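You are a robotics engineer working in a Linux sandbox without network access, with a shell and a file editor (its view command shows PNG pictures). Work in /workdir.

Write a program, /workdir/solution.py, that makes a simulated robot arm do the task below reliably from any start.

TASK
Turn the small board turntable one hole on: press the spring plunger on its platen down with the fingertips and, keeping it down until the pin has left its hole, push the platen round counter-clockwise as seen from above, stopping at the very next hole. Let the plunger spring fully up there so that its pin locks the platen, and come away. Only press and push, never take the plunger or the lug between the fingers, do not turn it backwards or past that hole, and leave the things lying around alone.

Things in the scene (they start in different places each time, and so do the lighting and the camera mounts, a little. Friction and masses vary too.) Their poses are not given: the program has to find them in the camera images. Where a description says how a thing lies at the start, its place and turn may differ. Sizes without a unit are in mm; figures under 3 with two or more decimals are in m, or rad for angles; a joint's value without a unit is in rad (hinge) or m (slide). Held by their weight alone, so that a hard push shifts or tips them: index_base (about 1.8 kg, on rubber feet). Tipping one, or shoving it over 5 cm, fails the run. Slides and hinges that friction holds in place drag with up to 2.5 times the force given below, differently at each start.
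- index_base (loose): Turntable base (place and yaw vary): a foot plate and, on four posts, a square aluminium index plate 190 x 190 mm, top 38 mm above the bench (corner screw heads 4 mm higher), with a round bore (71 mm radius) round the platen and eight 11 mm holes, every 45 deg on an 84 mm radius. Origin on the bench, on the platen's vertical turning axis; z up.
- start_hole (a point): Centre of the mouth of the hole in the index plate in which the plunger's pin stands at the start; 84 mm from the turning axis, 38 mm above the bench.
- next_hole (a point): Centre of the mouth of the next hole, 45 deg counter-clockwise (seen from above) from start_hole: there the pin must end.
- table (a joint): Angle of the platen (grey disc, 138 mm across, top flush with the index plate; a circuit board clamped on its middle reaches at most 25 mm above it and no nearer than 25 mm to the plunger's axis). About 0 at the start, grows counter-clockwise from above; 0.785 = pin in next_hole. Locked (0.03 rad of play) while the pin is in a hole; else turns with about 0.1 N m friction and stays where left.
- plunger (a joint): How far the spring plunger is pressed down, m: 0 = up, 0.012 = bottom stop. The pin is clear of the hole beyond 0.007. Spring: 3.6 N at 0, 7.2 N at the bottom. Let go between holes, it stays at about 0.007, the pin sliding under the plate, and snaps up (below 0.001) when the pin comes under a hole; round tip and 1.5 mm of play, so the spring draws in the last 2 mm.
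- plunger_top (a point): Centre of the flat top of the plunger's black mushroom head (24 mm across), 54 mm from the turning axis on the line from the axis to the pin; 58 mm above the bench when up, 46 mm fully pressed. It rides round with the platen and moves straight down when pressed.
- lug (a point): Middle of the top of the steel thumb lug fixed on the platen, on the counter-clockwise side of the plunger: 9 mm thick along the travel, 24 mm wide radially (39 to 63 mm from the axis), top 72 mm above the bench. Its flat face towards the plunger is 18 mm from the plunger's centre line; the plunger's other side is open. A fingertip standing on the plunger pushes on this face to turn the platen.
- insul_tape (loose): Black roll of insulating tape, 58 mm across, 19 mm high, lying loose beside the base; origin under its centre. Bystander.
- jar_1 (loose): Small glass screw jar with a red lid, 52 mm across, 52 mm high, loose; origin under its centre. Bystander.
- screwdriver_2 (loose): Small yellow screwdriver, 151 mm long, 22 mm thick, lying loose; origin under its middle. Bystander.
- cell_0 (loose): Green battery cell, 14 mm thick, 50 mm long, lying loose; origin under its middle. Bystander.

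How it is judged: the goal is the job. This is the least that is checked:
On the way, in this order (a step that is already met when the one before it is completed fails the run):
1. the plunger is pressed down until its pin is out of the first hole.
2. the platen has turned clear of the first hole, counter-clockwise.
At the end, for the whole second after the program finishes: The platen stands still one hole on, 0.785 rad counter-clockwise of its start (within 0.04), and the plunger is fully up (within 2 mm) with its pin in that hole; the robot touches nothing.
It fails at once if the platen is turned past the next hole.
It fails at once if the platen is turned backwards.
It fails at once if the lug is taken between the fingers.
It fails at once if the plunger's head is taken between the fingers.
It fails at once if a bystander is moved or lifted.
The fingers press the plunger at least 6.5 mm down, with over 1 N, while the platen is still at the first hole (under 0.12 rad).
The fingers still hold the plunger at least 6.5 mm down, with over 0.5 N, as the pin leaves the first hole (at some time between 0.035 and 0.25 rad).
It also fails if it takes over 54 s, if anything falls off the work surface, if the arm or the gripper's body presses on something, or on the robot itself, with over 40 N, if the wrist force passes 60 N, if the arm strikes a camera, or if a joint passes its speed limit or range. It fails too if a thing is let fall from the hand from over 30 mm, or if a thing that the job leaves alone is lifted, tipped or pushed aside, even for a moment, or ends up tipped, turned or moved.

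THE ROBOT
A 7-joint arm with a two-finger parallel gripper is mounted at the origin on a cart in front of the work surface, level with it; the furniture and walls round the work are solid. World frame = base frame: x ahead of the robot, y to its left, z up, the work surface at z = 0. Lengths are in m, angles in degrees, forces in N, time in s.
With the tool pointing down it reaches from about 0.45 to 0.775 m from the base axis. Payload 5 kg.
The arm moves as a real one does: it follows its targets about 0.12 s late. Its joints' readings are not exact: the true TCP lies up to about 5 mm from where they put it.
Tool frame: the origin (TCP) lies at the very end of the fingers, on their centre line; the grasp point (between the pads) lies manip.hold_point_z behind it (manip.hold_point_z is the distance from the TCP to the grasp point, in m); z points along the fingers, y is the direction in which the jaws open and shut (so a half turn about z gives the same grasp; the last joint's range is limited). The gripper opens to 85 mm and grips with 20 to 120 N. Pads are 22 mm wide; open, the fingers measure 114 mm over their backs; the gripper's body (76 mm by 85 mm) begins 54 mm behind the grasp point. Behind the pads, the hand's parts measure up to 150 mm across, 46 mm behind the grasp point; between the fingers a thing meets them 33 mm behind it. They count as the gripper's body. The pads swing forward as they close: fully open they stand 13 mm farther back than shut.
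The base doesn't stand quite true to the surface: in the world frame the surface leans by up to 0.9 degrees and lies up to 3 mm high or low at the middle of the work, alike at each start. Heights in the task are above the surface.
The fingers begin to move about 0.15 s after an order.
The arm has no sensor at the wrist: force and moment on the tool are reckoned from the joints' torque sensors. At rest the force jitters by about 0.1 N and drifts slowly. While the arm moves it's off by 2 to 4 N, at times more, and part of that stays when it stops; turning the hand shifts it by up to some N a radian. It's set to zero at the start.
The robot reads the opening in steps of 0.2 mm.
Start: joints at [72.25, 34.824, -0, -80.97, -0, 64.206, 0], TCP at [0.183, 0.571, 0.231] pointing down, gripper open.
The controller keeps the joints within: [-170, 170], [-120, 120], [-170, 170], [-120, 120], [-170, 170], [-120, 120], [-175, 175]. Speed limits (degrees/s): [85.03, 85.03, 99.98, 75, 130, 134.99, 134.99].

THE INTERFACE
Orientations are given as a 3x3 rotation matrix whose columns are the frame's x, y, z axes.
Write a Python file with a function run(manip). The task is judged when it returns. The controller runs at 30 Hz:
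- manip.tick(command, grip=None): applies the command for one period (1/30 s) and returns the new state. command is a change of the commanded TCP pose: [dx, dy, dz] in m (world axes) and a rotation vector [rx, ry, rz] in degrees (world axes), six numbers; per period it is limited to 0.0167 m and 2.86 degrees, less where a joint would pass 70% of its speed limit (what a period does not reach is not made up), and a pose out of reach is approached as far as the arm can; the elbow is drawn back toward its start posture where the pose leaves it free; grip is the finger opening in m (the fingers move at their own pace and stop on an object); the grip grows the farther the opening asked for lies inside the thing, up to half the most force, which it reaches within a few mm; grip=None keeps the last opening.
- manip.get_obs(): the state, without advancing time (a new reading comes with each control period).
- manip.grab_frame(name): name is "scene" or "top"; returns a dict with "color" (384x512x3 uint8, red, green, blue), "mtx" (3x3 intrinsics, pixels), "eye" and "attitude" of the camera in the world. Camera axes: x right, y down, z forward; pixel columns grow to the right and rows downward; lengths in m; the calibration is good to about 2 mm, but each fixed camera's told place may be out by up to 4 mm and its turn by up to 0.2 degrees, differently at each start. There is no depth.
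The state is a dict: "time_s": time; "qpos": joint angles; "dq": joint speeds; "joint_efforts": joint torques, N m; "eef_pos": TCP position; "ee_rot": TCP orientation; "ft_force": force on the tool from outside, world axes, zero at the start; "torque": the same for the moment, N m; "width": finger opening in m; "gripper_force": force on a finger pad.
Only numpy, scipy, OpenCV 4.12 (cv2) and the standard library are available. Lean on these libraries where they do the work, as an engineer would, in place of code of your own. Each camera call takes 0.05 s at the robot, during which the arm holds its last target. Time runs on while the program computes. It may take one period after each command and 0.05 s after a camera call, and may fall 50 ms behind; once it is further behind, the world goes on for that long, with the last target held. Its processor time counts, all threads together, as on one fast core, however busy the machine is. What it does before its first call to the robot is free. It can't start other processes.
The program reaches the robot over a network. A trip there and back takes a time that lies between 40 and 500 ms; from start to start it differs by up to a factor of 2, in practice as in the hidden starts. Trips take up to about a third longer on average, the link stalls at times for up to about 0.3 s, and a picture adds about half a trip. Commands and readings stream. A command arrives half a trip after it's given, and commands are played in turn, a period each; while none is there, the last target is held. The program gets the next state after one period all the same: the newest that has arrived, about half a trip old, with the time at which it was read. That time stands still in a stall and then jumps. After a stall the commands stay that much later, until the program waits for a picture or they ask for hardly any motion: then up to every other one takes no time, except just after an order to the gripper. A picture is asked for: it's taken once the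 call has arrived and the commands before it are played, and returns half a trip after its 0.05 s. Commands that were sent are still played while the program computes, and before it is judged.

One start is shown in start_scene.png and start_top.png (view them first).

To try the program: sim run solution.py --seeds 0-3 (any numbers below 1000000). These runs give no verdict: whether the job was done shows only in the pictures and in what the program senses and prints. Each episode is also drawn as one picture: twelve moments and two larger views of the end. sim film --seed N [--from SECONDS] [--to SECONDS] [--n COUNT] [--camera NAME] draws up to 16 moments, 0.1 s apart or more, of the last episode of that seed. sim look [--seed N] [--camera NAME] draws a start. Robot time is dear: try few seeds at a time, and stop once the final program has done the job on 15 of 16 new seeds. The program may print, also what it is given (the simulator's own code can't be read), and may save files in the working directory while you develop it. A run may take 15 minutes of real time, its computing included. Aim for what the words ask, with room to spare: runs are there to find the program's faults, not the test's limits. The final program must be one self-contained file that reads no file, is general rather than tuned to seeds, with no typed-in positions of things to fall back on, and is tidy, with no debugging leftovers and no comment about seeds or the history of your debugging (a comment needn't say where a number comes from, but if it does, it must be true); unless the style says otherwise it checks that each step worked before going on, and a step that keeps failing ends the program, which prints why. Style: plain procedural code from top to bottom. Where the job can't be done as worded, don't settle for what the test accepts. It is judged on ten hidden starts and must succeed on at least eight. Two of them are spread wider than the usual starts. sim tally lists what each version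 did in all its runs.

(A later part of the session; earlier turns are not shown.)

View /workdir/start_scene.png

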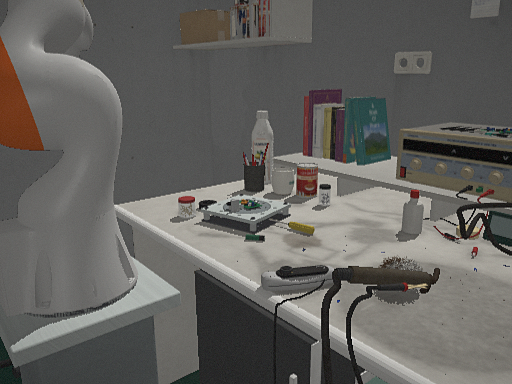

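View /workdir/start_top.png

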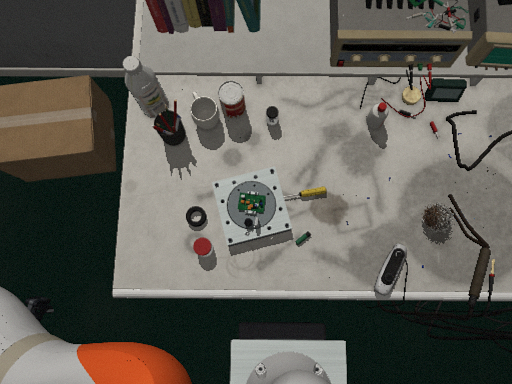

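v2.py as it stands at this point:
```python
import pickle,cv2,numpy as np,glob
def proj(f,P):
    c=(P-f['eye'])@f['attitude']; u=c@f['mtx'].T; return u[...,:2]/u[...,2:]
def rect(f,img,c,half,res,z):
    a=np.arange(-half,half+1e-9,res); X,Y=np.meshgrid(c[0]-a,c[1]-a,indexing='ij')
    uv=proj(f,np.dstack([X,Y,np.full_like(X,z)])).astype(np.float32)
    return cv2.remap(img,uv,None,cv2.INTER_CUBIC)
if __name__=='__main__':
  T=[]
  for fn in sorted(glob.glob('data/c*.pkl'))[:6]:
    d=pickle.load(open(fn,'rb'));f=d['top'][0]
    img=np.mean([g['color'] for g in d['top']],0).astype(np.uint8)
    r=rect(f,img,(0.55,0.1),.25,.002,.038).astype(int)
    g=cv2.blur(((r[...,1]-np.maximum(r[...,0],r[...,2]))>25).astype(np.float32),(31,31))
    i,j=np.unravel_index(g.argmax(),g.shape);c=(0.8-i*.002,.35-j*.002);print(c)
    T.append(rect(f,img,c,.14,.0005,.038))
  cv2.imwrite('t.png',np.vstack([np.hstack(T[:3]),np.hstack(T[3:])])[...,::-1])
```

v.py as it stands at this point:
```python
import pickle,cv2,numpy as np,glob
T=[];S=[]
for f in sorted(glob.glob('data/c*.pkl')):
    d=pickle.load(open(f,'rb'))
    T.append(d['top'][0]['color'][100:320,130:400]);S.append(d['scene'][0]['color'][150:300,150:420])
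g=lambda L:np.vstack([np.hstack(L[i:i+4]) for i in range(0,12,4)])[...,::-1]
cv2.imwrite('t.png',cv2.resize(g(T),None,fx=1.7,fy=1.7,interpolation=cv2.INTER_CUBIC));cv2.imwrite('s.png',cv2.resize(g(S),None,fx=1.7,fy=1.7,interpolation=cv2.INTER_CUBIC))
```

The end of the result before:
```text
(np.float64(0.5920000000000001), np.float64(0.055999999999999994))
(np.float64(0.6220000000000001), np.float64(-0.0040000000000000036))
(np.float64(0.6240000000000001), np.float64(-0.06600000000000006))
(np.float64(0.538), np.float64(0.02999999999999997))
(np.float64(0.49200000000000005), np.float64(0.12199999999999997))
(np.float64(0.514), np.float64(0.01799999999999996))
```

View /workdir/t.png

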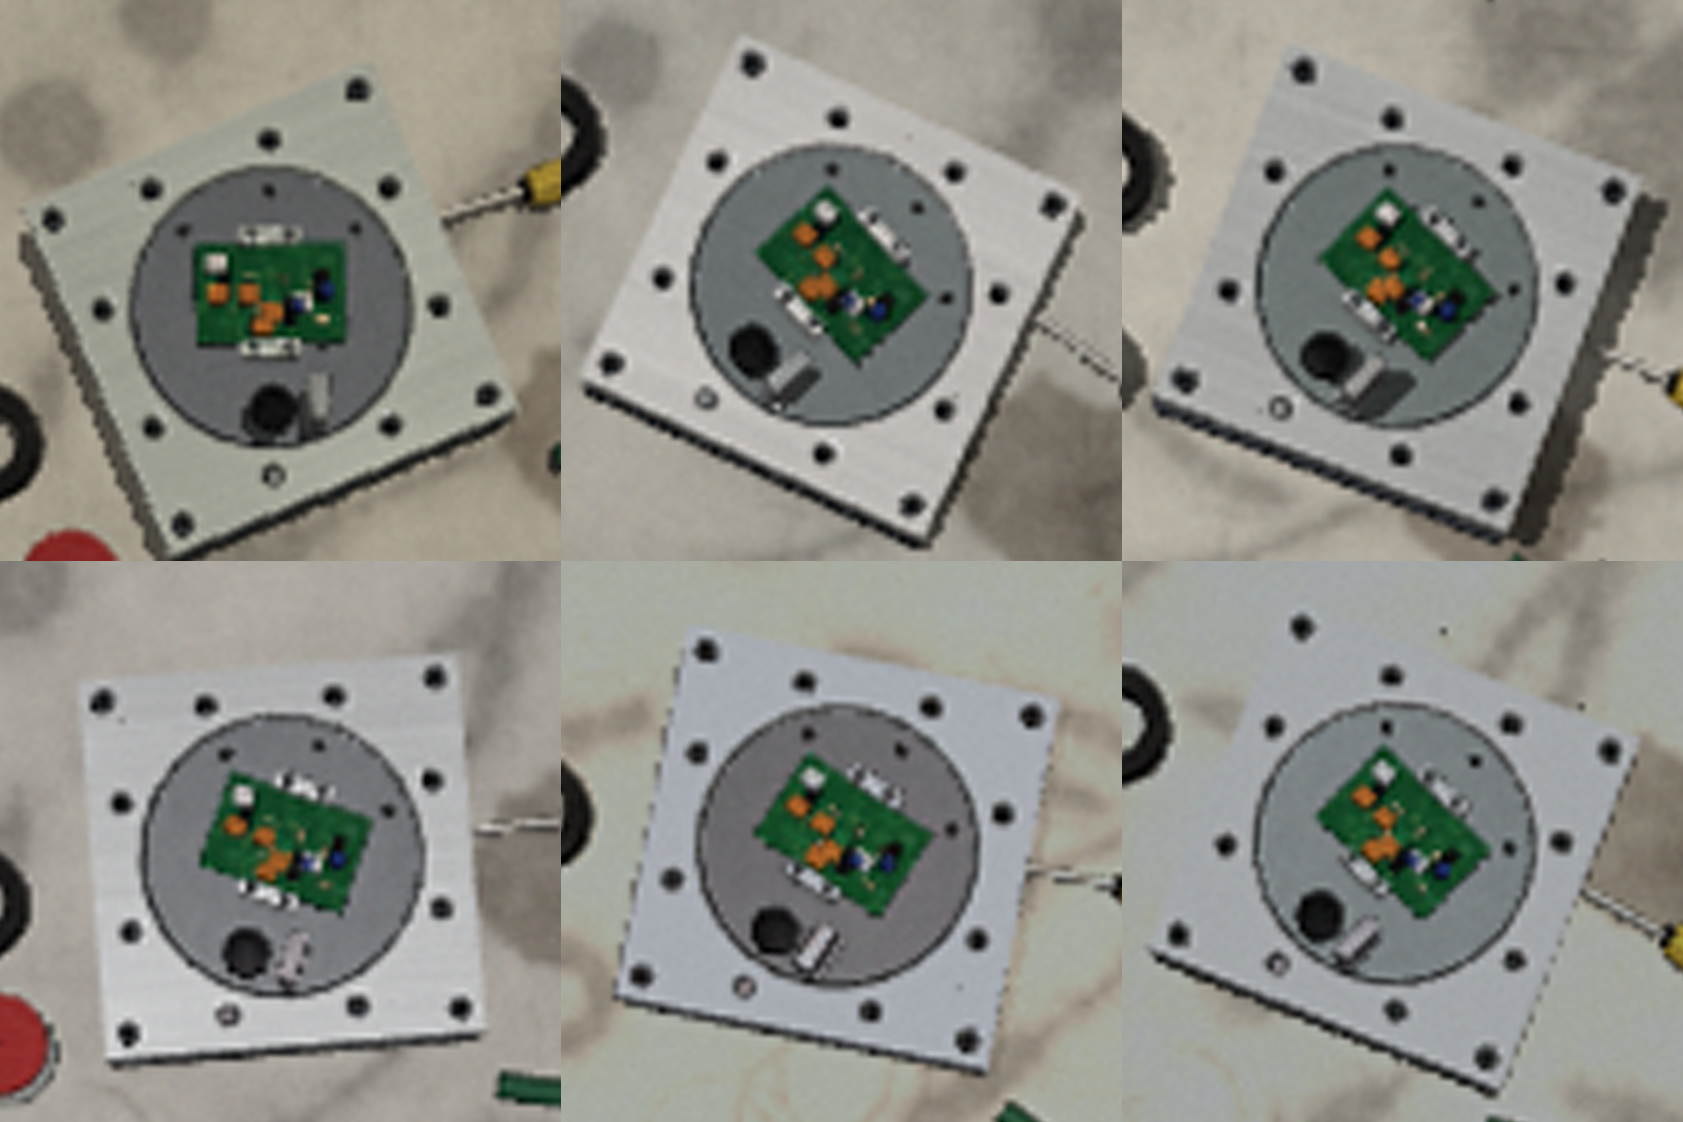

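```bash
cd /workdir; cat > vis.py <<'E'
import cv2
import numpy as np
from scipy.spatial.transform import Rotation

PLATE_Z = 0.038
HOLE_RADIUS = 0.084
SCREW_RADIUS = 0.1174
SCREW_Z = 0.042
PLUNGER_RADIUS = 0.054
PLUNGER_Z = 0.058
PITCH = np.pi / 4

def unit(angle):
    return np.stack([np.cos(angle), np.sin(angle)], axis=-1)

def plan_view(frame, centre, half, step, z):
    """Brightness on the level plane z round centre; rows run along x, columns along y."""
    n = int(round(half / step))
    offsets = np.arange(-n, n + 1) * step
    x, y = np.meshgrid(centre[0] + offsets, centre[1] + offsets, indexing="ij")
    rays = (np.dstack([x, y, np.full_like(x, z)]) - frame["eye"]) @ frame["attitude"] @ frame["mtx"].T
    pixels = (rays[..., :2] / rays[..., 2:]).astype(np.float32)
    view = cv2.remap(frame["grey"], pixels, None, cv2.INTER_LINEAR, borderMode=cv2.BORDER_REPLICATE)
    return view, np.dstack([x, y])

def find_plate(frame):
    step = 0.002
    view, grid = plan_view(frame, (0.6, 0.0), 0.45, step, PLATE_Z)
    view = cv2.GaussianBlur(view, (0, 0), 0.8)
    ground = cv2.morphologyEx(view, cv2.MORPH_CLOSE, cv2.getStructuringElement(cv2.MORPH_ELLIPSE, (11, 11)))
    spots = np.clip((ground - view) / (ground + 20) - 0.1, 0, 0.35) / 0.35
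    pad = 60
    size = len(spots) - 2 * pad
    best = (-1, None, None)
    for yaw in np.radians(np.arange(0, 90, 1.5)):
        marks = np.vstack([HOLE_RADIUS * unit(yaw + PITCH * np.arange(8)),
                           SCREW_RADIUS * unit(yaw + PITCH * (0.5 + 2 * np.arange(4)))])
        blanks = HOLE_RADIUS * unit(yaw + PITCH * (0.5 + np.arange(8)))
        score = np.zeros((size, size), np.float32)
        for points, weight in ((marks, 1), (blanks, -1)):
            for i, j in np.rint(points / step).astype(int) + pad:
                score += weight * spots[i:i + size, j:j + size]
        i, j = np.unravel_index(score.argmax(), score.shape)
        if score[i, j] > best[0]:
            best = (score[i, j], grid[i + pad, j + pad], yaw)
    score, centre, yaw = best
    for _ in range(2):
        angles = np.r_[PITCH * np.arange(8), PITCH * (0.5 + 2 * np.arange(4))]
        model = np.r_[[HOLE_RADIUS] * 8, [SCREW_RADIUS] * 4][:, None] * unit(yaw + angles)
        seen = []
        for point, z in zip(model, [PLATE_Z] * 8 + [SCREW_Z] * 4):
            patch, xy = plan_view(frame, centre + point, 0.009, 0.0005, z)
            dark = np.clip(0.8 * np.percentile(patch, 75) - patch, 1e-6, None) * (np.linalg.norm(xy - centre - point, axis=2) < 0.009)
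            seen.append(np.tensordot(dark, xy, 2) / dark.sum())
        seen = np.array(seen)
        m, inl = cv2.estimateAffinePartial2D(model * 1000, seen * 1000, ransacReprojThreshold=2.0)
        centre = m[:, 2] / 1000
        yaw += np.arctan2(m[1, 0], m[0, 0])
    res = seen - (model @ m[:, :2].T + centre)
    return centre, yaw, score, inl.sum(), np.hypot(m[0,0], m[1,0]), np.abs(res).max()*1e3, np.linalg.norm(seen-centre,axis=1)

def disc_mean(frame, point, radius, z):
    patch, xy = plan_view(frame, point, radius, radius / 6, z)
    return patch[np.linalg.norm(xy - point, axis=2) <= radius].mean()

def find_plunger(frame, centre, yaw):
    angles = yaw + PITCH * np.arange(8)
    b = np.array([disc_mean(frame, centre + PLUNGER_RADIUS * unit(a), 0.009, PLUNGER_Z) for a in angles])
    p = np.array([disc_mean(frame, centre + HOLE_RADIUS * unit(a), 0.002, PLATE_Z) for a in angles])
    return angles[b.argmin()], b, p
E
cat > t1.py <<'E'
from vis import *
import pickle,glob,time
np.set_printoptions(precision=4,suppress=True,linewidth=200)
for fn in sorted(glob.glob('data/c*.pkl')):
    d=pickle.load(open(fn,'rb'));f=dict(d['top'][0])
    f['grey']=np.mean([g['color'] for g in d['top'][:2]],axis=(0,3)).astype(np.float32)
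    t=time.process_time();r=find_plate(f);a,b,p=find_plunger(f,r[0],r[1])
    print(r[0],'%.1f'%np.degrees(a),np.array(r[2:6]),r[6][:8].mean().round(4),r[6][8:].mean().round(4),b.astype(int),p.astype(int),round(time.process_time()-t,2))
E
python3 t1.py
```

```text
[0.5779 0.061 ] 180.5 [11.9891 12.      0.997   0.8993] 0.084 0.1167 [85 95 98 14 96 95 87 83] [ 24  22  21 100  18  21  23  20] 0.14
[0.6188 0.0012] 132.4 [11.8857 12.      0.9984  0.4841] 0.084 0.117 [107  17 106 111 107 101  99 108] [ 21 117  19  23  23  27  24  22] 0.05
[ 0.6203 -0.0633] 136.4 [11.7634 12.      0.9976  0.9584] 0.084 0.1169 [ 98 110 113  18  70 110 103  98] [ 24  25  18 122  21  22  20  24] 0.06
[0.5304 0.0296] 161.9 [12.     12.      1.001   0.7616] 0.0842 0.1174 [102 118 122  35 122 118 106 105] [ 28  18  39 113  42  40  22  23] 0.06
[0.4891 0.1241] 146.2 [11.8573 12.      0.9985  0.7195] 0.0841 0.1169 [ 93 104 107  25 111 111  99  96] [ 22  36  38 116  33  27  17  20] 0.06
[0.5127 0.0223] 135.6 [12.     12.      0.996   0.6567] 0.0837 0.1169 [113 128 127  18 125 127 113 112] [ 23  22  21 107  39  40  24  28] 0.06
[0.5739 0.0495] 151.0 [11.6793 12.      1.      0.8026] 0.0841 0.1172 [102 114 115  39 116 115 108 103] [ 39  39  39 116  38  38  36  37] 0.05
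[0.5738 0.2002] 143.4 [12.     12.      1.002   0.5026] 0.0842 0.1175 [ 84  93  98  19  97 100  93  86] [11  7 13 90 19 21 14 10] 0.05
[ 0.6544 -0.0087] 171.6 [11.8994 12.      0.9969  0.8958] 0.0839 0.1168 [112 127 128  26 122 118 111 108] [ 28  14  16 120  17  18  24  26] 0.05
[0.5035 0.0005] 172.2 [11.748  12.      0.9989  0.6756] 0.0841 0.117 [101 112 113  25 110 107  95  96] [ 16  20  28 137  38  34  25  18] 0.06
[ 0.5543 -0.0116] 139.3 [11.8709 12.      0.9976  0.6565] 0.0839 0.117 [ 96 106 109  38 110 110 102  96] [ 39  44  47 127  38  31  31  37] 0.05
[ 0.5305 -0.0164] 133.1 [11.7864 12.      0.9969  1.2676] 0.0838 0.117 [98 14 87 90 88 87 87 96] [ 45 118  22  25  23  34  35  45] 0.06
```

```bash
cd /workdir; mkdir -p log; cp vis.py exp.py; cat >> exp.py <<'E'

import pickle, os
def run(manip):
    L=[]; F={}
    def shot(n,k=2):
        fs=[manip.grab_frame(n) for _ in range(k)]
        f=dict(fs[0]); f['grey']=np.mean([g['color'] for g in fs],axis=(0,3)).astype(np.float32); return f
    o=manip.get_obs()
    S=dict(p=o['eef_pos'].copy(),R=o['ee_rot'].copy(),o=o,tag='')
    def step(p,R):
        rv=Rotation.from_matrix(R@S['R'].T).as_rotvec(degrees=True)
        o=manip.tick(np.r_[p-S['p'],rv],grip=0.0); S.update(p=np.array(p),R=R,o=o)
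        L.append(dict(o,cmd=np.array(p),tag=S['tag'])); return o
    def Rz(a): return np.array([[np.cos(a),np.sin(a),0],[np.sin(a),-np.cos(a),0],[0,0,-1.]])
    def wait(T):
        for _ in range(int(T*30)): step(S['p'],S['R'])
    def move(p,a0,a1,T):
        p0=S['p'].copy(); n=int(T*30)
        for i in range(1,n+1):
            s=(1-np.cos(np.pi*i/n))/2; step(p0+(p-p0)*s,Rz(a0+(a1-a0)*s))
    f=shot('top'); F['top0']=f; F['scene0']=shot('scene')
    c,yaw=find_plate(f)[:2]; a=find_plunger(f,c,yaw)[0]%(2*np.pi)
    print(c,np.degrees(a))
    h0=np.arctan2(S['R'][1,0],S['R'][0,0]); h=a-np.pi/2
    def pos(t,z): return np.r_[c+0.055*unit(a+t)-0.003*unit(a+t+np.pi/2),z]
    S['tag']='fly'; move(pos(0,0.16),h0,h,3.5); move(pos(0,0.085),h,h,1.2); wait(1)
    print(S['p'],S['o']['eef_pos'],S['o']['qpos'])
    F['top1']=shot('top'); F['scene1']=shot('scene')
    S['tag']='down'; wait(.3); f0=S['o']['ft_force'].copy()
    while S['p'][2]>0.035 and S['o']['ft_force'][2]-f0[2]<14: step(S['p']-[0,0,0.006/30],S['R'])
    S['tag']='hold'; wait(1); z=S['o']['eef_pos'][2]+0.002
    F['scene2']=shot('scene')
    S['tag']='ease'; move(pos(0,z),h,h,0.6); wait(1)
    S['tag']='arc'; t=0
    while t<np.radians(28): t+=0.008/0.055/30; step(pos(t,z),Rz(h+t))
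    wait(1);F['top3']=shot('top'); F['scene3']=shot('scene')
    S['tag']='lift'; z+=0.007; move(pos(t,z),h+t,h+t,1); wait(1)
    S['tag']='push'; f0=S['o']['ft_force'].copy()
    while t<np.radians(64) and -(S['o']['ft_force']-f0)[:2]@unit(a+t+np.pi/2)<12: t+=0.004/0.055/30; step(pos(t,z),Rz(h+t))
    S['tag']='hold2';wait(1); F['scene4']=shot('scene')
    S['tag']='back'; move(pos(t-0.06,z),h+t,h+t,0.7); move(pos(t-.06,0.16),h+t,h+t,1.5)
    move(np.array([0.35,0.42,0.22]),h+t,h+t,2.5); wait(.6)
    f=shot('top'); F['top5']=f
    c2,yaw=find_plate(f)[:2]; r=find_plunger(f,c2,yaw); print(c2,np.degrees(r[0]),r[1:])
    pickle.dump(dict(L=L,F=F,c=c,a=a),open('log/e%02d.pkl'%len(os.listdir('log')),'wb'))
E
sim run exp.py --seeds 0
cat > pl.py <<'E'
import pickle,sys,numpy as np,cv2
d=pickle.load(open(sys.argv[1],'rb'));L=d['L'];c=d['c'];a=d['a']
st=int(sys.argv[2]) if len(sys.argv)>2 else 6
for i,o in enumerate(L):
    if i%st or o['tag'] in('fly','back'):continue
    def pol(p):
        v=p[:2]-c;return np.hypot(*v)*1e3,np.degrees((np.arctan2(v[1],v[0])-a+np.pi)%(2*np.pi)-np.pi),p[2]*1e3
    r=pol(o['eef_pos']);t=a+np.radians(r[1]);f=o['ft_force']
    print('%-6s %5.2f cmd %5.1f %5.1f %5.1f  pos %5.1f %5.1f %5.1f  Fr %5.1f Ft %5.1f Fz %5.1f  w %.1f'%(o['tag'],o['time_s'],*pol(o['cmd']),*r,f[0]*np.cos(t)+f[1]*np.sin(t),-f[0]*np.sin(t)+f[1]*np.cos(t),f[2],o['width']*1e3))
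E
python3 pl.py log/e00.pkl 5
```

```text
seed 0: ran (42.23 s)
  peaks (forces smoothed over 0.04 s; joint_speed as a share of its limit): {'wrist_N': 46.12, 'joint_speed': 0.36}
  printed:
    [0.61883596 0.00121315] 132.38799982676483
    [0.58397363 0.0438584  0.085     ] [0.58395166 0.04382497 0.08496702] [  6.7080505   44.64734432  -3.53591767 -88.78028674   3.4087553
      46.68385444 -40.5390517 ]
    [ 0.62079321 -0.00560506] 179.53912119028584 (array([103.90832 , 102.25144 ,  17.06082 , 101.64681 , 103.43468 ,
            94.89642 ,  96.833565,  96.6141  ], dtype=float32), array([ 21.833357,  19.20801 , 114.113304,  21.00939 ,  20.79093 ,
            21.604208,  22.949913,  18.852592], dtype=float32))
seed 0 drawn, picture: /workdir/pics/film_13_0.png
1 run
down    7.38 cmd  55.1  -3.1  85.0  pos  55.1  -3.1  85.0  Fr  -0.8 Ft  -0.2 Fz  -0.4  w 0.0
down    7.55 cmd  55.1  -3.1  84.8  pos  55.0  -3.1  85.0  Fr  -1.1 Ft  -0.3 Fz  -0.5  w 0.0
down    7.71 cmd  55.1  -3.1  83.8  pos  55.0  -3.1  84.9  Fr  -1.0 Ft  -0.4 Fz  -0.6  w 0.0
down    7.88 cmd  55.1  -3.1  82.8  pos  55.1  -3.1  84.1  Fr  -1.2 Ft  -0.9 Fz  -0.1  w 0.0
down    8.05 cmd  55.1  -3.1  81.8  pos  55.1  -3.1  83.1  Fr  -1.2 Ft  -1.6 Fz   0.0  w 0.0
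down    8.22 cmd  55.1  -3.1  80.8  pos  55.1  -3.1  82.1  Fr  -1.0 Ft  -1.1 Fz   0.4  w 0.0
down    8.38 cmd  55.1  -3.1  79.8  pos  55.0  -3.1  81.2  Fr  -1.3 Ft  -0.1 Fz   1.1  w 0.0
down    8.55 cmd  55.1  -3.1  78.8  pos  55.0  -3.1  80.1  Fr  -0.8 Ft  -0.8 Fz   1.1  w 0.0
down    8.72 cmd  55.1  -3.1  77.8  pos  55.0  -3.1  79.1  Fr  -1.1 Ft  -0.4 Fz   1.0  w 0.0
down    8.88 cmd  55.1  -3.1  76.8  pos  55.1  -3.1  78.1  Fr  -0.6 Ft  -0.8 Fz   0.7  w 0.0
down    9.04 cmd  55.1  -3.1  75.8  pos  55.0  -3.1  77.1  Fr  -1.0 Ft   0.6 Fz   0.7  w 0.0
down    9.22 cmd  55.1  -3.1  74.8  pos  55.1  -3.1  76.1  Fr  -1.0 Ft   0.7 Fz   1.2  w 0.0
down    9.38 cmd  55.1  -3.1  73.8  pos  55.1  -3.1  75.1  Fr  -1.1 Ft  -0.4 Fz   1.2  w 0.0
down    9.55 cmd  55.1  -3.1  72.8  pos  55.1  -3.1  74.1  Fr  -1.3 Ft   0.1 Fz   0.6  w 0.0
down    9.71 cmd  55.1  -3.1  71.8  pos  55.1  -3.1  73.3  Fr  -1.8 Ft   1.0 Fz   0.6  w 0.0
down    9.88 cmd  55.1  -3.1  70.8  pos  55.1  -3.1  72.4  Fr  -2.1 Ft   0.6 Fz   1.4  w 0.0
down   10.04 cmd  55.1  -3.1  69.8  pos  55.0  -3.1  71.4  Fr  -1.7 Ft   1.4 Fz   1.5  w 0.0
down   10.21 cmd  55.1  -3.1  68.8  pos  55.1  -3.1  70.4  Fr  -1.7 Ft   0.4 Fz   1.5  w 0.0
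down   10.38 cmd  55.1  -3.1  67.8  pos  55.1  -3.1  69.4  Fr  -1.9 Ft   0.2 Fz   1.8  w 0.0
down   10.55 cmd  55.1  -3.1  66.8  pos  55.1  -3.1  68.3  Fr  -1.0 Ft  -0.2 Fz   1.3  w 0.0
down   10.72 cmd  55.1  -3.1  65.8  pos  55.1  -3.1  67.3  Fr  -1.5 Ft  -0.4 Fz   2.2  w 0.0
down   10.86 cmd  55.1  -3.1  64.8  pos  55.1  -3.1  66.5  Fr  -0.7 Ft  -0.4 Fz   2.4  w 0.0
down   11.03 cmd  55.1  -3.1  63.8  pos  55.1  -3.1  65.4  Fr  -0.8 Ft  -0.7 Fz   0.9  w 0.0
down   11.22 cmd  55.1  -3.1  62.8  pos  55.0  -3.1  64.3  Fr  -0.6 Ft   0.4 Fz  -0.2  w 0.0
down   11.38 cmd  55.1  -3.1  61.8  pos  55.1  -3.1  63.3  Fr   0.1 Ft   0.9 Fz   0.0  w 0.0
down   11.55 cmd  55.1  -3.1  60.8  pos  55.1  -3.1  62.3  Fr  -0.0 Ft   0.1 Fz  -0.4  w 0.0
down   11.72 cmd  55.1  -3.1  59.8  pos  55.1  -3.1  61.3  Fr  -0.7 Ft  -0.5 Fz   0.1  w 0.0
down   11.87 cmd  55.1  -3.1  58.8  pos  55.1  -3.1  60.4  Fr  -0.8 Ft  -0.6 Fz  -0.8  w 0.0
down   12.04 cmd  55.1  -3.1  57.8  pos  55.1  -3.1  59.4  Fr  -1.5 Ft  -0.8 Fz  -0.8  w 0.0
down   12.21 cmd  55.1  -3.1  56.8  pos  55.1  -3.1  58.4  Fr  -1.3 Ft  -1.1 Fz  -0.7  w 0.0
down   12.38 cmd  55.1  -3.1  55.8  pos  55.1  -3.1  57.3  Fr  -0.1 Ft  -0.4 Fz   0.5  w 0.0
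down   12.53 cmd  55.1  -3.1  54.8  pos  55.0  -3.1  56.5  Fr   0.0 Ft  -0.9 Fz   3.2  w 0.0
down   12.72 cmd  55.1  -3.1  53.8  pos  55.0  -3.1  55.4  Fr   0.1 Ft  -1.0 Fz   3.5  w 0.0
down   12.87 cmd  55.1  -3.1  52.8  pos  55.0  -3.1  54.5  Fr  -0.2 Ft  -1.2 Fz   4.2  w 0.0
down   13.05 cmd  55.1  -3.1  51.8  pos  55.0  -3.1  53.4  Fr  -1.0 Ft  -1.0 Fz   4.8  w 0.0
down   13.21 cmd  55.1  -3.1  50.8  pos  55.1  -3.1  52.5  Fr  -0.8 Ft  -0.6 Fz   5.3  w 0.0
down   13.38 cmd  55.1  -3.1  49.8  pos  55.1  -3.1  51.4  Fr  -0.2 Ft   0.9 Fz   5.3  w 0.0
down   13.55 cmd  55.1  -3.1  48.8  pos  55.1  -3.1  50.5  Fr   1.3 Ft   1.0 Fz   5.7  w 0.0
down   13.70 cmd  55.1  -3.1  47.8  pos  55.1  -3.1  49.6  Fr   0.1 Ft   1.5 Fz   5.8  w 0.0
down   13.88 cmd  55.1  -3.1  46.8  pos  55.1  -3.1  48.5  Fr   0.9 Ft   0.5 Fz   6.6  w 0.0
down   14.04 cmd  55.1  -3.1  45.8  pos  55.1  -3.1  47.5  Fr   1.5 Ft   1.0 Fz   6.7  w 0.0
down   14.22 cmd  55.1  -3.1  44.8  pos  55.0  -3.1  46.5  Fr   1.3 Ft   1.5 Fz   7.1  w 0.0
down   14.38 cmd  55.1  -3.1  43.8  pos  55.1  -3.1  45.5  Fr   0.9 Ft   1.9 Fz   7.5  w 0.0
down   14.54 cmd  55.1  -3.1  42.8  pos  55.0  -3.2  44.7  Fr   1.9 Ft   4.0 Fz  19.2  w 0.0
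hold   14.72 cmd  55.1  -3.1  42.8  pos  54.9  -3.6  44.3  Fr   4.8 Ft   4.5 Fz  38.4  w 0.0
hold   14.88 cmd  55.1  -3.1  42.8  pos  54.8  -3.9  44.1  Fr   5.5 Ft   4.9 Fz  45.3  w 0.0
hold   15.05 cmd  55.1  -3.1  42.8  pos  54.8  -3.9  44.1  Fr   5.6 Ft   4.9 Fz  45.5  w 0.0
hold   15.22 cmd  55.1  -3.1  42.8  pos  54.8  -3.9  44.1  Fr   5.7 Ft   5.0 Fz  45.5  w 0.0
hold   15.38 cmd  55.1  -3.1  42.8  pos  54.8  -3.9  44.1  Fr   5.6 Ft   5.0 Fz  45.5  w 0.0
hold   15.54 cmd  55.1  -3.1  42.8  pos  54.8  -3.9  44.1  Fr   5.6 Ft   5.0 Fz  45.5  w 0.0
ease   16.10 cmd  55.1  -3.1  43.4  pos  54.8  -3.9  44.1  Fr   5.6 Ft   4.8 Fz  45.3  w 0.0
ease   16.27 cmd  55.1  -3.1  44.7  pos  54.9  -3.8  44.3  Fr   4.6 Ft   3.5 Fz  35.1  w 0.0
ease   16.40 cmd  55.1  -3.1  45.9  pos  55.0  -3.7  44.8  Fr   2.4 Ft   0.4 Fz  14.5  w 0.0
ease   16.58 cmd  55.1  -3.1  46.1  pos  55.0  -3.5  45.6  Fr   0.5 Ft  -2.9 Fz   5.6  w 0.0
ease   16.76 cmd  55.1  -3.1  46.1  pos  55.0  -3.5  46.2  Fr   1.3 Ft  -2.9 Fz   4.6  w 0.0
ease   16.93 cmd  55.1  -3.1  46.1  pos  55.0  -3.5  46.3  Fr   0.8 Ft  -3.0 Fz   4.5  w 0.0
ease   17.10 cmd  55.1  -3.1  46.1  pos  55.1  -3.5  46.3  Fr   0.8 Ft  -3.1 Fz   4.5  w 0.0
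ease   17.26 cmd  55.1  -3.1  46.1  pos  55.0  -3.5  46.3  Fr   0.8 Ft  -3.0 Fz   4.5  w 0.0
ease   17.43 cmd  55.1  -3.1  46.1  pos  55.0  -3.5  46.4  Fr   0.7 Ft  -3.0 Fz   4.4  w 0.0
arc    17.58 cmd  55.1  -2.6  46.1  pos  55.0  -3.6  46.4  Fr   0.8 Ft  -2.9 Fz   4.4  w 0.0
arc    17.77 cmd  55.1  -1.2  46.1  pos  55.1  -3.3  46.3  Fr   2.1 Ft  -3.3 Fz   4.4  w 0.0
arc    17.93 cmd  55.1   0.2  46.1  pos  55.1  -2.0  46.3  Fr   1.4 Ft  -4.7 Fz   5.2  w 0.0
arc    18.09 cmd  55.1   1.6  46.1  pos  55.1  -0.7  46.3  Fr   1.4 Ft  -5.4 Fz   6.7  w 0.0
arc    18.27 cmd  55.1   3.0  46.1  pos  55.1   0.8  46.3  Fr   1.7 Ft  -4.1 Fz   4.9  w 0.0
arc    18.38 cmd  55.1   4.4  46.1  pos  55.2   1.7  46.3  Fr   1.1 Ft  -3.7 Fz   5.5  w 0.0
arc    18.60 cmd  55.1   5.8  46.1  pos  55.1   3.3  46.3  Fr   1.3 Ft  -4.6 Fz   6.3  w 0.0
arc    18.76 cmd  55.1   7.2  46.1  pos  55.2   4.4  46.3  Fr   3.3 Ft  -4.4 Fz   5.2  w 0.0
arc    18.93 cmd  55.1   8.5  46.1  pos  55.2   5.8  46.3  Fr   0.9 Ft  -5.0 Fz   5.4  w 0.0
arc    19.08 cmd  55.1   9.9  46.1  pos  55.2   7.1  46.3  Fr   1.3 Ft  -5.0 Fz   5.4  w 0.0
arc    19.27 cmd  55.1  11.3  46.1  pos  55.2   8.7  46.3  Fr   3.5 Ft  -5.9 Fz   5.1  w 0.0
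arc    19.43 cmd  55.1  12.7  46.1  pos  55.2  10.1  46.3  Fr   4.0 Ft  -5.0 Fz   4.4  w 0.0
arc    19.59 cmd  55.1  14.1  46.1  pos  55.2  11.4  46.3  Fr   3.8 Ft  -7.5 Fz   5.8  w 0.0
arc    19.74 cmd  55.1  15.5  46.1  pos  55.2  12.6  46.3  Fr   4.4 Ft  -6.3 Fz   6.8  w 0.0
arc    19.92 cmd  55.1  16.9  46.1  pos  55.2  14.1  46.3  Fr   3.7 Ft  -5.6 Fz   6.4  w 0.0
arc    20.10 cmd  55.1  18.3  46.1  pos  55.2  15.6  46.3  Fr   4.7 Ft  -6.6 Fz   6.3  w 0.0
arc    20.26 cmd  55.1  19.7  46.1  pos  55.2  17.0  46.3  Fr   4.1 Ft  -5.5 Fz   4.8  w 0.0
arc    20.43 cmd  55.1  21.0  46.1  pos  55.2  18.5  46.2  Fr   2.3 Ft  -4.8 Fz   5.0  w 0.0
arc    20.59 cmd  55.1  22.4  46.1  pos  55.2  19.7  46.3  Fr   2.7 Ft  -6.1 Fz   5.1  w 0.0
arc    20.77 cmd  55.1  23.8  46.1  pos  55.2  21.2  46.2  Fr   3.6 Ft  -6.1 Fz   6.1  w 0.0
arc    20.93 cmd  55.1  24.9  46.1  pos  55.2  22.6  46.2  Fr   5.0 Ft  -4.9 Fz   4.3  w 0.0
arc    21.10 cmd  55.1  24.9  46.1  pos  55.2  24.0  46.2  Fr   4.2 Ft  -5.2 Fz   5.7  w 0.0
arc    21.27 cmd  55.1  24.9  46.1  pos  55.2  24.5  46.2  Fr   4.3 Ft  -5.1 Fz   6.7  w 0.0
arc    21.43 cmd  55.1  24.9  46.1  pos  55.2  24.6  46.2  Fr   4.5 Ft  -5.4 Fz   6.7  w 0.0
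arc    21.60 cmd  55.1  24.9  46.1  pos  55.2  24.6  46.3  Fr   4.5 Ft  -5.5 Fz   6.7  w 0.0
arc    21.77 cmd  55.1  24.9  46.1  pos  55.2  24.6  46.2  Fr   4.5 Ft  -5.6 Fz   6.6  w 0.0
lift   22.88 cmd  55.1  24.9  46.1  pos  55.2  24.6  46.3  Fr   4.6 Ft  -5.8 Fz   6.6  w 0.0
lift   23.06 cmd  55.1  24.9  46.8  pos  55.1  24.6  46.3  Fr   4.3 Ft  -5.1 Fz   6.7  w 0.0
lift   23.23 cmd  55.1  24.9  48.2  pos  55.2  24.6  46.7  Fr   5.1 Ft  -5.1 Fz   6.3  w 0.0
lift   23.38 cmd  55.1  24.9  50.0  pos  55.2  24.6  47.8  Fr   4.7 Ft  -4.6 Fz   5.0  w 0.0
lift   23.56 cmd  55.1  24.9  51.6  pos  55.1  24.6  49.5  Fr   3.4 Ft  -4.4 Fz   4.3  w 0.0
lift   23.72 cmd  55.1  24.9  52.8  pos  55.1  24.9  51.1  Fr   1.1 Ft   0.9 Fz  -1.2  w 0.0
lift   23.88 cmd  55.1  24.9  53.1  pos  55.1  25.0  52.4  Fr   0.8 Ft   0.5 Fz  -2.1  w 0.0
lift   24.06 cmd  55.1  24.9  53.1  pos  55.0  25.0  53.0  Fr   0.7 Ft   0.2 Fz  -3.2  w 0.0
lift   24.06 cmd  55.1  24.9  53.1  pos  55.0  25.0  53.0  Fr   0.7 Ft   0.2 Fz  -3.2  w 0.0
lift   24.37 cmd  55.1  24.9  53.1  pos  55.1  24.9  53.1  Fr   0.4 Ft   0.1 Fz  -3.1  w 0.0
lift   24.50 cmd  55.1  24.9  53.1  pos  55.1  25.0  53.1  Fr   0.5 Ft   0.2 Fz  -3.1  w 0.0
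lift   24.72 cmd  55.1  24.9  53.1  pos  55.1  24.9  53.1  Fr   0.7 Ft   0.1 Fz  -3.0  w 0.0
push   24.89 cmd  55.1  25.1  53.1  pos  55.1  25.0  53.1  Fr   0.8 Ft   0.1 Fz  -3.0  w 0.0
push   25.04 cmd  55.1  25.8  53.1  pos  55.1  25.0  53.1  Fr   0.7 Ft   0.2 Fz  -3.0  w 0.0
push   25.23 cmd  55.1  26.5  53.1  pos  55.1  25.0  53.1  Fr   0.7 Ft   0.1 Fz  -3.1  w 0.0
push   25.39 cmd  55.1  27.2  53.1  pos  55.1  25.4  53.1  Fr  -0.3 Ft  -0.3 Fz  -2.4  w 0.0
push   25.56 cmd  55.1  27.9  53.1  pos  55.1  26.1  53.1  Fr   1.0 Ft  -0.0 Fz  -1.0  w 0.0
push   25.72 cmd  55.1  28.5  53.1  pos  55.1  26.8  53.1  Fr   1.0 Ft  -0.5 Fz   0.4  w 0.0
push   25.78 cmd  55.1  29.2  53.1  pos  55.1  27.0  53.1  Fr   1.0 Ft  -0.6 Fz   0.9  w 0.0
push   26.06 cmd  55.1  29.9  53.1  pos  55.1  28.2  53.1  Fr   0.8 Ft  -1.0 Fz   1.4  w 0.0
push   26.22 cmd  55.1  30.6  53.1  pos  55.1  28.8  53.1  Fr   1.0 Ft  -0.1 Fz  -0.4  w 0.0
push   26.38 cmd  55.1  31.3  53.1  pos  55.1  29.5  53.1  Fr   1.6 Ft   0.4 Fz  -1.2  w 0.0
push   26.55 cmd  55.1  32.0  53.1  pos  55.1  30.2  53.1  Fr   1.9 Ft   0.1 Fz  -0.9  w 0.0
push   26.73 cmd  55.1  32.7  53.1  pos  55.1  30.9  53.1  Fr   1.8 Ft   0.6 Fz  -1.5  w 0.0
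push   26.89 cmd  55.1  33.4  53.1  pos  55.1  31.6  53.1  Fr   1.7 Ft   0.7 Fz  -1.5  w 0.0
push   26.92 cmd  55.1  34.1  53.1  pos  55.1  31.7  53.1  Fr   1.4 Ft   0.8 Fz  -1.5  w 0.0
push   27.23 cmd  55.1  34.8  53.1  pos  55.1  33.0  53.1  Fr   1.0 Ft  -1.8 Fz  -1.6  w 0.0
push   27.37 cmd  55.1  35.5  53.1  pos  55.1  33.6  53.0  Fr   0.2 Ft  -1.0 Fz  -2.0  w 0.0
push   27.56 cmd  55.1  36.2  53.1  pos  55.1  34.4  53.1  Fr   1.1 Ft  -2.0 Fz  -0.4  w 0.0
push   27.72 cmd  55.1  36.9  53.1  pos  55.1  35.0  53.1  Fr   2.1 Ft  -4.4 Fz  -1.2  w 0.0
push   27.89 cmd  55.1  37.6  53.1  pos  55.2  35.4  53.1  Fr   3.6 Ft  -6.8 Fz  -0.8  w 0.0
push   28.06 cmd  55.1  38.3  53.1  pos  55.2  36.1  53.1  Fr   3.2 Ft  -6.1 Fz  -0.9  w 0.0
push   28.23 cmd  55.1  39.0  53.1  pos  55.1  36.8  53.1  Fr   3.2 Ft  -5.9 Fz  -1.6  w 0.0
push   28.38 cmd  55.1  39.7  53.1  pos  55.1  37.4  53.1  Fr   1.5 Ft  -6.3 Fz  -1.1  w 0.0
push   28.42 cmd  55.1  40.4  53.1  pos  55.1  37.5  53.1  Fr   1.8 Ft  -6.6 Fz  -1.1  w 0.0
push   28.72 cmd  55.1  41.0  53.1  pos  55.1  38.8  53.1  Fr  -0.3 Ft  -7.8 Fz  -1.8  w -0.0
push   28.89 cmd  55.1  41.7  53.1  pos  55.1  39.5  53.1  Fr   1.3 Ft  -7.4 Fz  -1.7  w -0.0
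push   29.04 cmd  55.1  42.4  53.1  pos  55.1  40.1  53.1  Fr   1.0 Ft  -6.9 Fz  -2.3  w -0.0
push   29.23 cmd  55.1  43.1  53.1  pos  55.0  40.9  53.1  Fr   1.2 Ft  -6.1 Fz  -2.4  w -0.0
push   29.39 cmd  55.1  43.8  53.1  pos  55.0  41.6  53.1  Fr   0.9 Ft  -6.3 Fz  -3.1  w -0.0
push   29.56 cmd  55.1  44.5  53.1  pos  55.0  42.3  53.1  Fr   1.2 Ft  -6.9 Fz  -3.1  w -0.0
push   29.73 cmd  55.1  45.2  53.1  pos  55.0  43.0  53.1  Fr  -0.4 Ft  -7.2 Fz  -4.1  w -0.0
push   29.89 cmd  55.1  45.9  53.1  pos  55.0  43.7  53.1  Fr   0.7 Ft  -8.6 Fz  -3.6  w -0.0
push   30.05 cmd  55.1  46.6  53.1  pos  54.9  44.3  53.1  Fr  -0.7 Ft  -7.1 Fz  -3.2  w -0.0
push   30.15 cmd  55.1  47.3  53.1  pos  54.9  44.7  53.1  Fr  -0.9 Ft  -7.8 Fz  -2.7  w -0.0
push   30.38 cmd  55.1  48.0  53.1  pos  54.9  45.7  53.1  Fr  -2.0 Ft  -7.6 Fz  -4.1  w -0.0
push   30.54 cmd  55.1  48.7  53.1  pos  54.8  46.5  53.1  Fr  -2.4 Ft  -5.2 Fz  -3.3  w -0.0
push   30.70 cmd  55.1  49.4  53.1  pos  55.0  47.5  53.1  Fr   0.9 Ft  -1.8 Fz   4.4  w -0.0
push   30.89 cmd  55.1  50.1  53.1  pos  54.9  48.1  53.2  Fr   1.9 Ft  -4.5 Fz   5.6  w -0.0
push   31.05 cmd  55.1  50.8  53.1  pos  54.9  48.7  53.2  Fr   1.5 Ft  -4.3 Fz   4.3  w -0.0
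push   31.23 cmd  55.1  51.5  53.1  pos  54.9  49.4  53.2  Fr   0.7 Ft  -4.4 Fz   3.6  w -0.0
push   31.38 cmd  55.1  52.2  53.1  pos  54.9  50.0  53.2  Fr   0.8 Ft  -5.0 Fz   3.3  w -0.0
push   31.55 cmd  55.1  52.9  53.1  pos  54.9  50.6  53.2  Fr   1.8 Ft  -5.9 Fz   3.6  w -0.0
push   31.73 cmd  55.1  53.5  53.1  pos  54.9  51.2  53.2  Fr   2.1 Ft  -9.2 Fz   4.1  w -0.0
push   31.82 cmd  55.1  54.2  53.1  pos  55.0  51.4  53.2  Fr   2.4 Ft -11.4 Fz   4.7  w 0.0
push   32.06 cmd  55.1  54.9  53.1  pos  55.0  52.4  53.2  Fr   2.3 Ft -11.0 Fz   4.7  w 0.0
push   32.23 cmd  55.1  55.6  53.1  pos  55.0  53.1  53.2  Fr   3.3 Ft -10.9 Fz   4.4  w 0.0
push   32.39 cmd  55.1  56.3  53.1  pos  55.0  53.8  53.2  Fr   3.1 Ft -11.7 Fz   4.6  w 0.0
push   32.56 cmd  55.1  57.0  53.1  pos  55.0  54.5  53.2  Fr   3.7 Ft -10.4 Fz   3.6  w 0.0
push   32.73 cmd  55.1  57.7  53.1  pos  55.1  55.2  53.1  Fr   3.7 Ft -10.4 Fz   5.0  w 0.0
push   32.88 cmd  55.1  58.4  53.1  pos  55.1  55.8  53.1  Fr   5.9 Ft -10.9 Fz   5.4  w 0.0
push   33.03 cmd  55.1  59.1  53.1  pos  55.1  56.5  53.1  Fr   5.4 Ft -11.1 Fz   5.5  w 0.0
push   33.21 cmd  55.1  59.8  53.1  pos  55.1  57.2  53.1  Fr   4.6 Ft -11.2 Fz   5.5  w 0.0
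push   33.39 cmd  55.1  60.5  53.1  pos  55.1  58.0  53.1  Fr   3.7 Ft -11.7 Fz   5.4  w 0.0
hold2  33.56 cmd  55.1  60.9  53.1  pos  55.1  58.7  53.1  Fr   4.2 Ft -11.6 Fz   3.6  w 0.0
hold2  33.72 cmd  55.1  60.9  53.1  pos  55.1  59.3  53.1  Fr   3.9 Ft -11.6 Fz   3.1  w 0.0
hold2  33.88 cmd  55.1  60.9  53.1  pos  55.1  60.0  53.1  Fr   4.5 Ft -10.8 Fz   4.5  w 0.0
hold2  34.06 cmd  55.1  60.9  53.1  pos  55.1  60.2  53.1  Fr   4.4 Ft -10.4 Fz   4.2  w 0.0
hold2  34.23 cmd  55.1  60.9  53.1  pos  55.1  60.2  53.1  Fr   4.4 Ft -10.4 Fz   4.2  w 0.0
hold2  34.38 cmd  55.1  60.9  53.1  pos  55.1  60.3  53.1  Fr   4.1 Ft -10.3 Fz   4.1  w 0.0
```

View /workdir/pics/film_13_0.png

```bash
cd /workdir; cat > v3.py <<'E'
import pickle,sys,cv2,numpy as np
from v2 import proj
d=pickle.load(open(sys.argv[1],'rb'));T=[]
for k,f in d['F'].items():
    u=proj(f,np.r_[d['c'],0.07]).astype(int)
    im=cv2.resize(f['color'][u[1]-55:u[1]+45,u[0]-55:u[0]+55],None,fx=4.5,fy=4.5,interpolation=cv2.INTER_CUBIC)
    cv2.putText(im,k,(5,20),0,.7,(255,0,0),2);T.append(im)
while len(T)%3:T.append(T[0]*0)
cv2.imwrite('t.png',np.vstack([np.hstack(T[i:i+3]) for i in range(0,len(T),3)])[...,::-1])
E
python3 v3.py log/e00.pkl
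```

View /workdir/t.png

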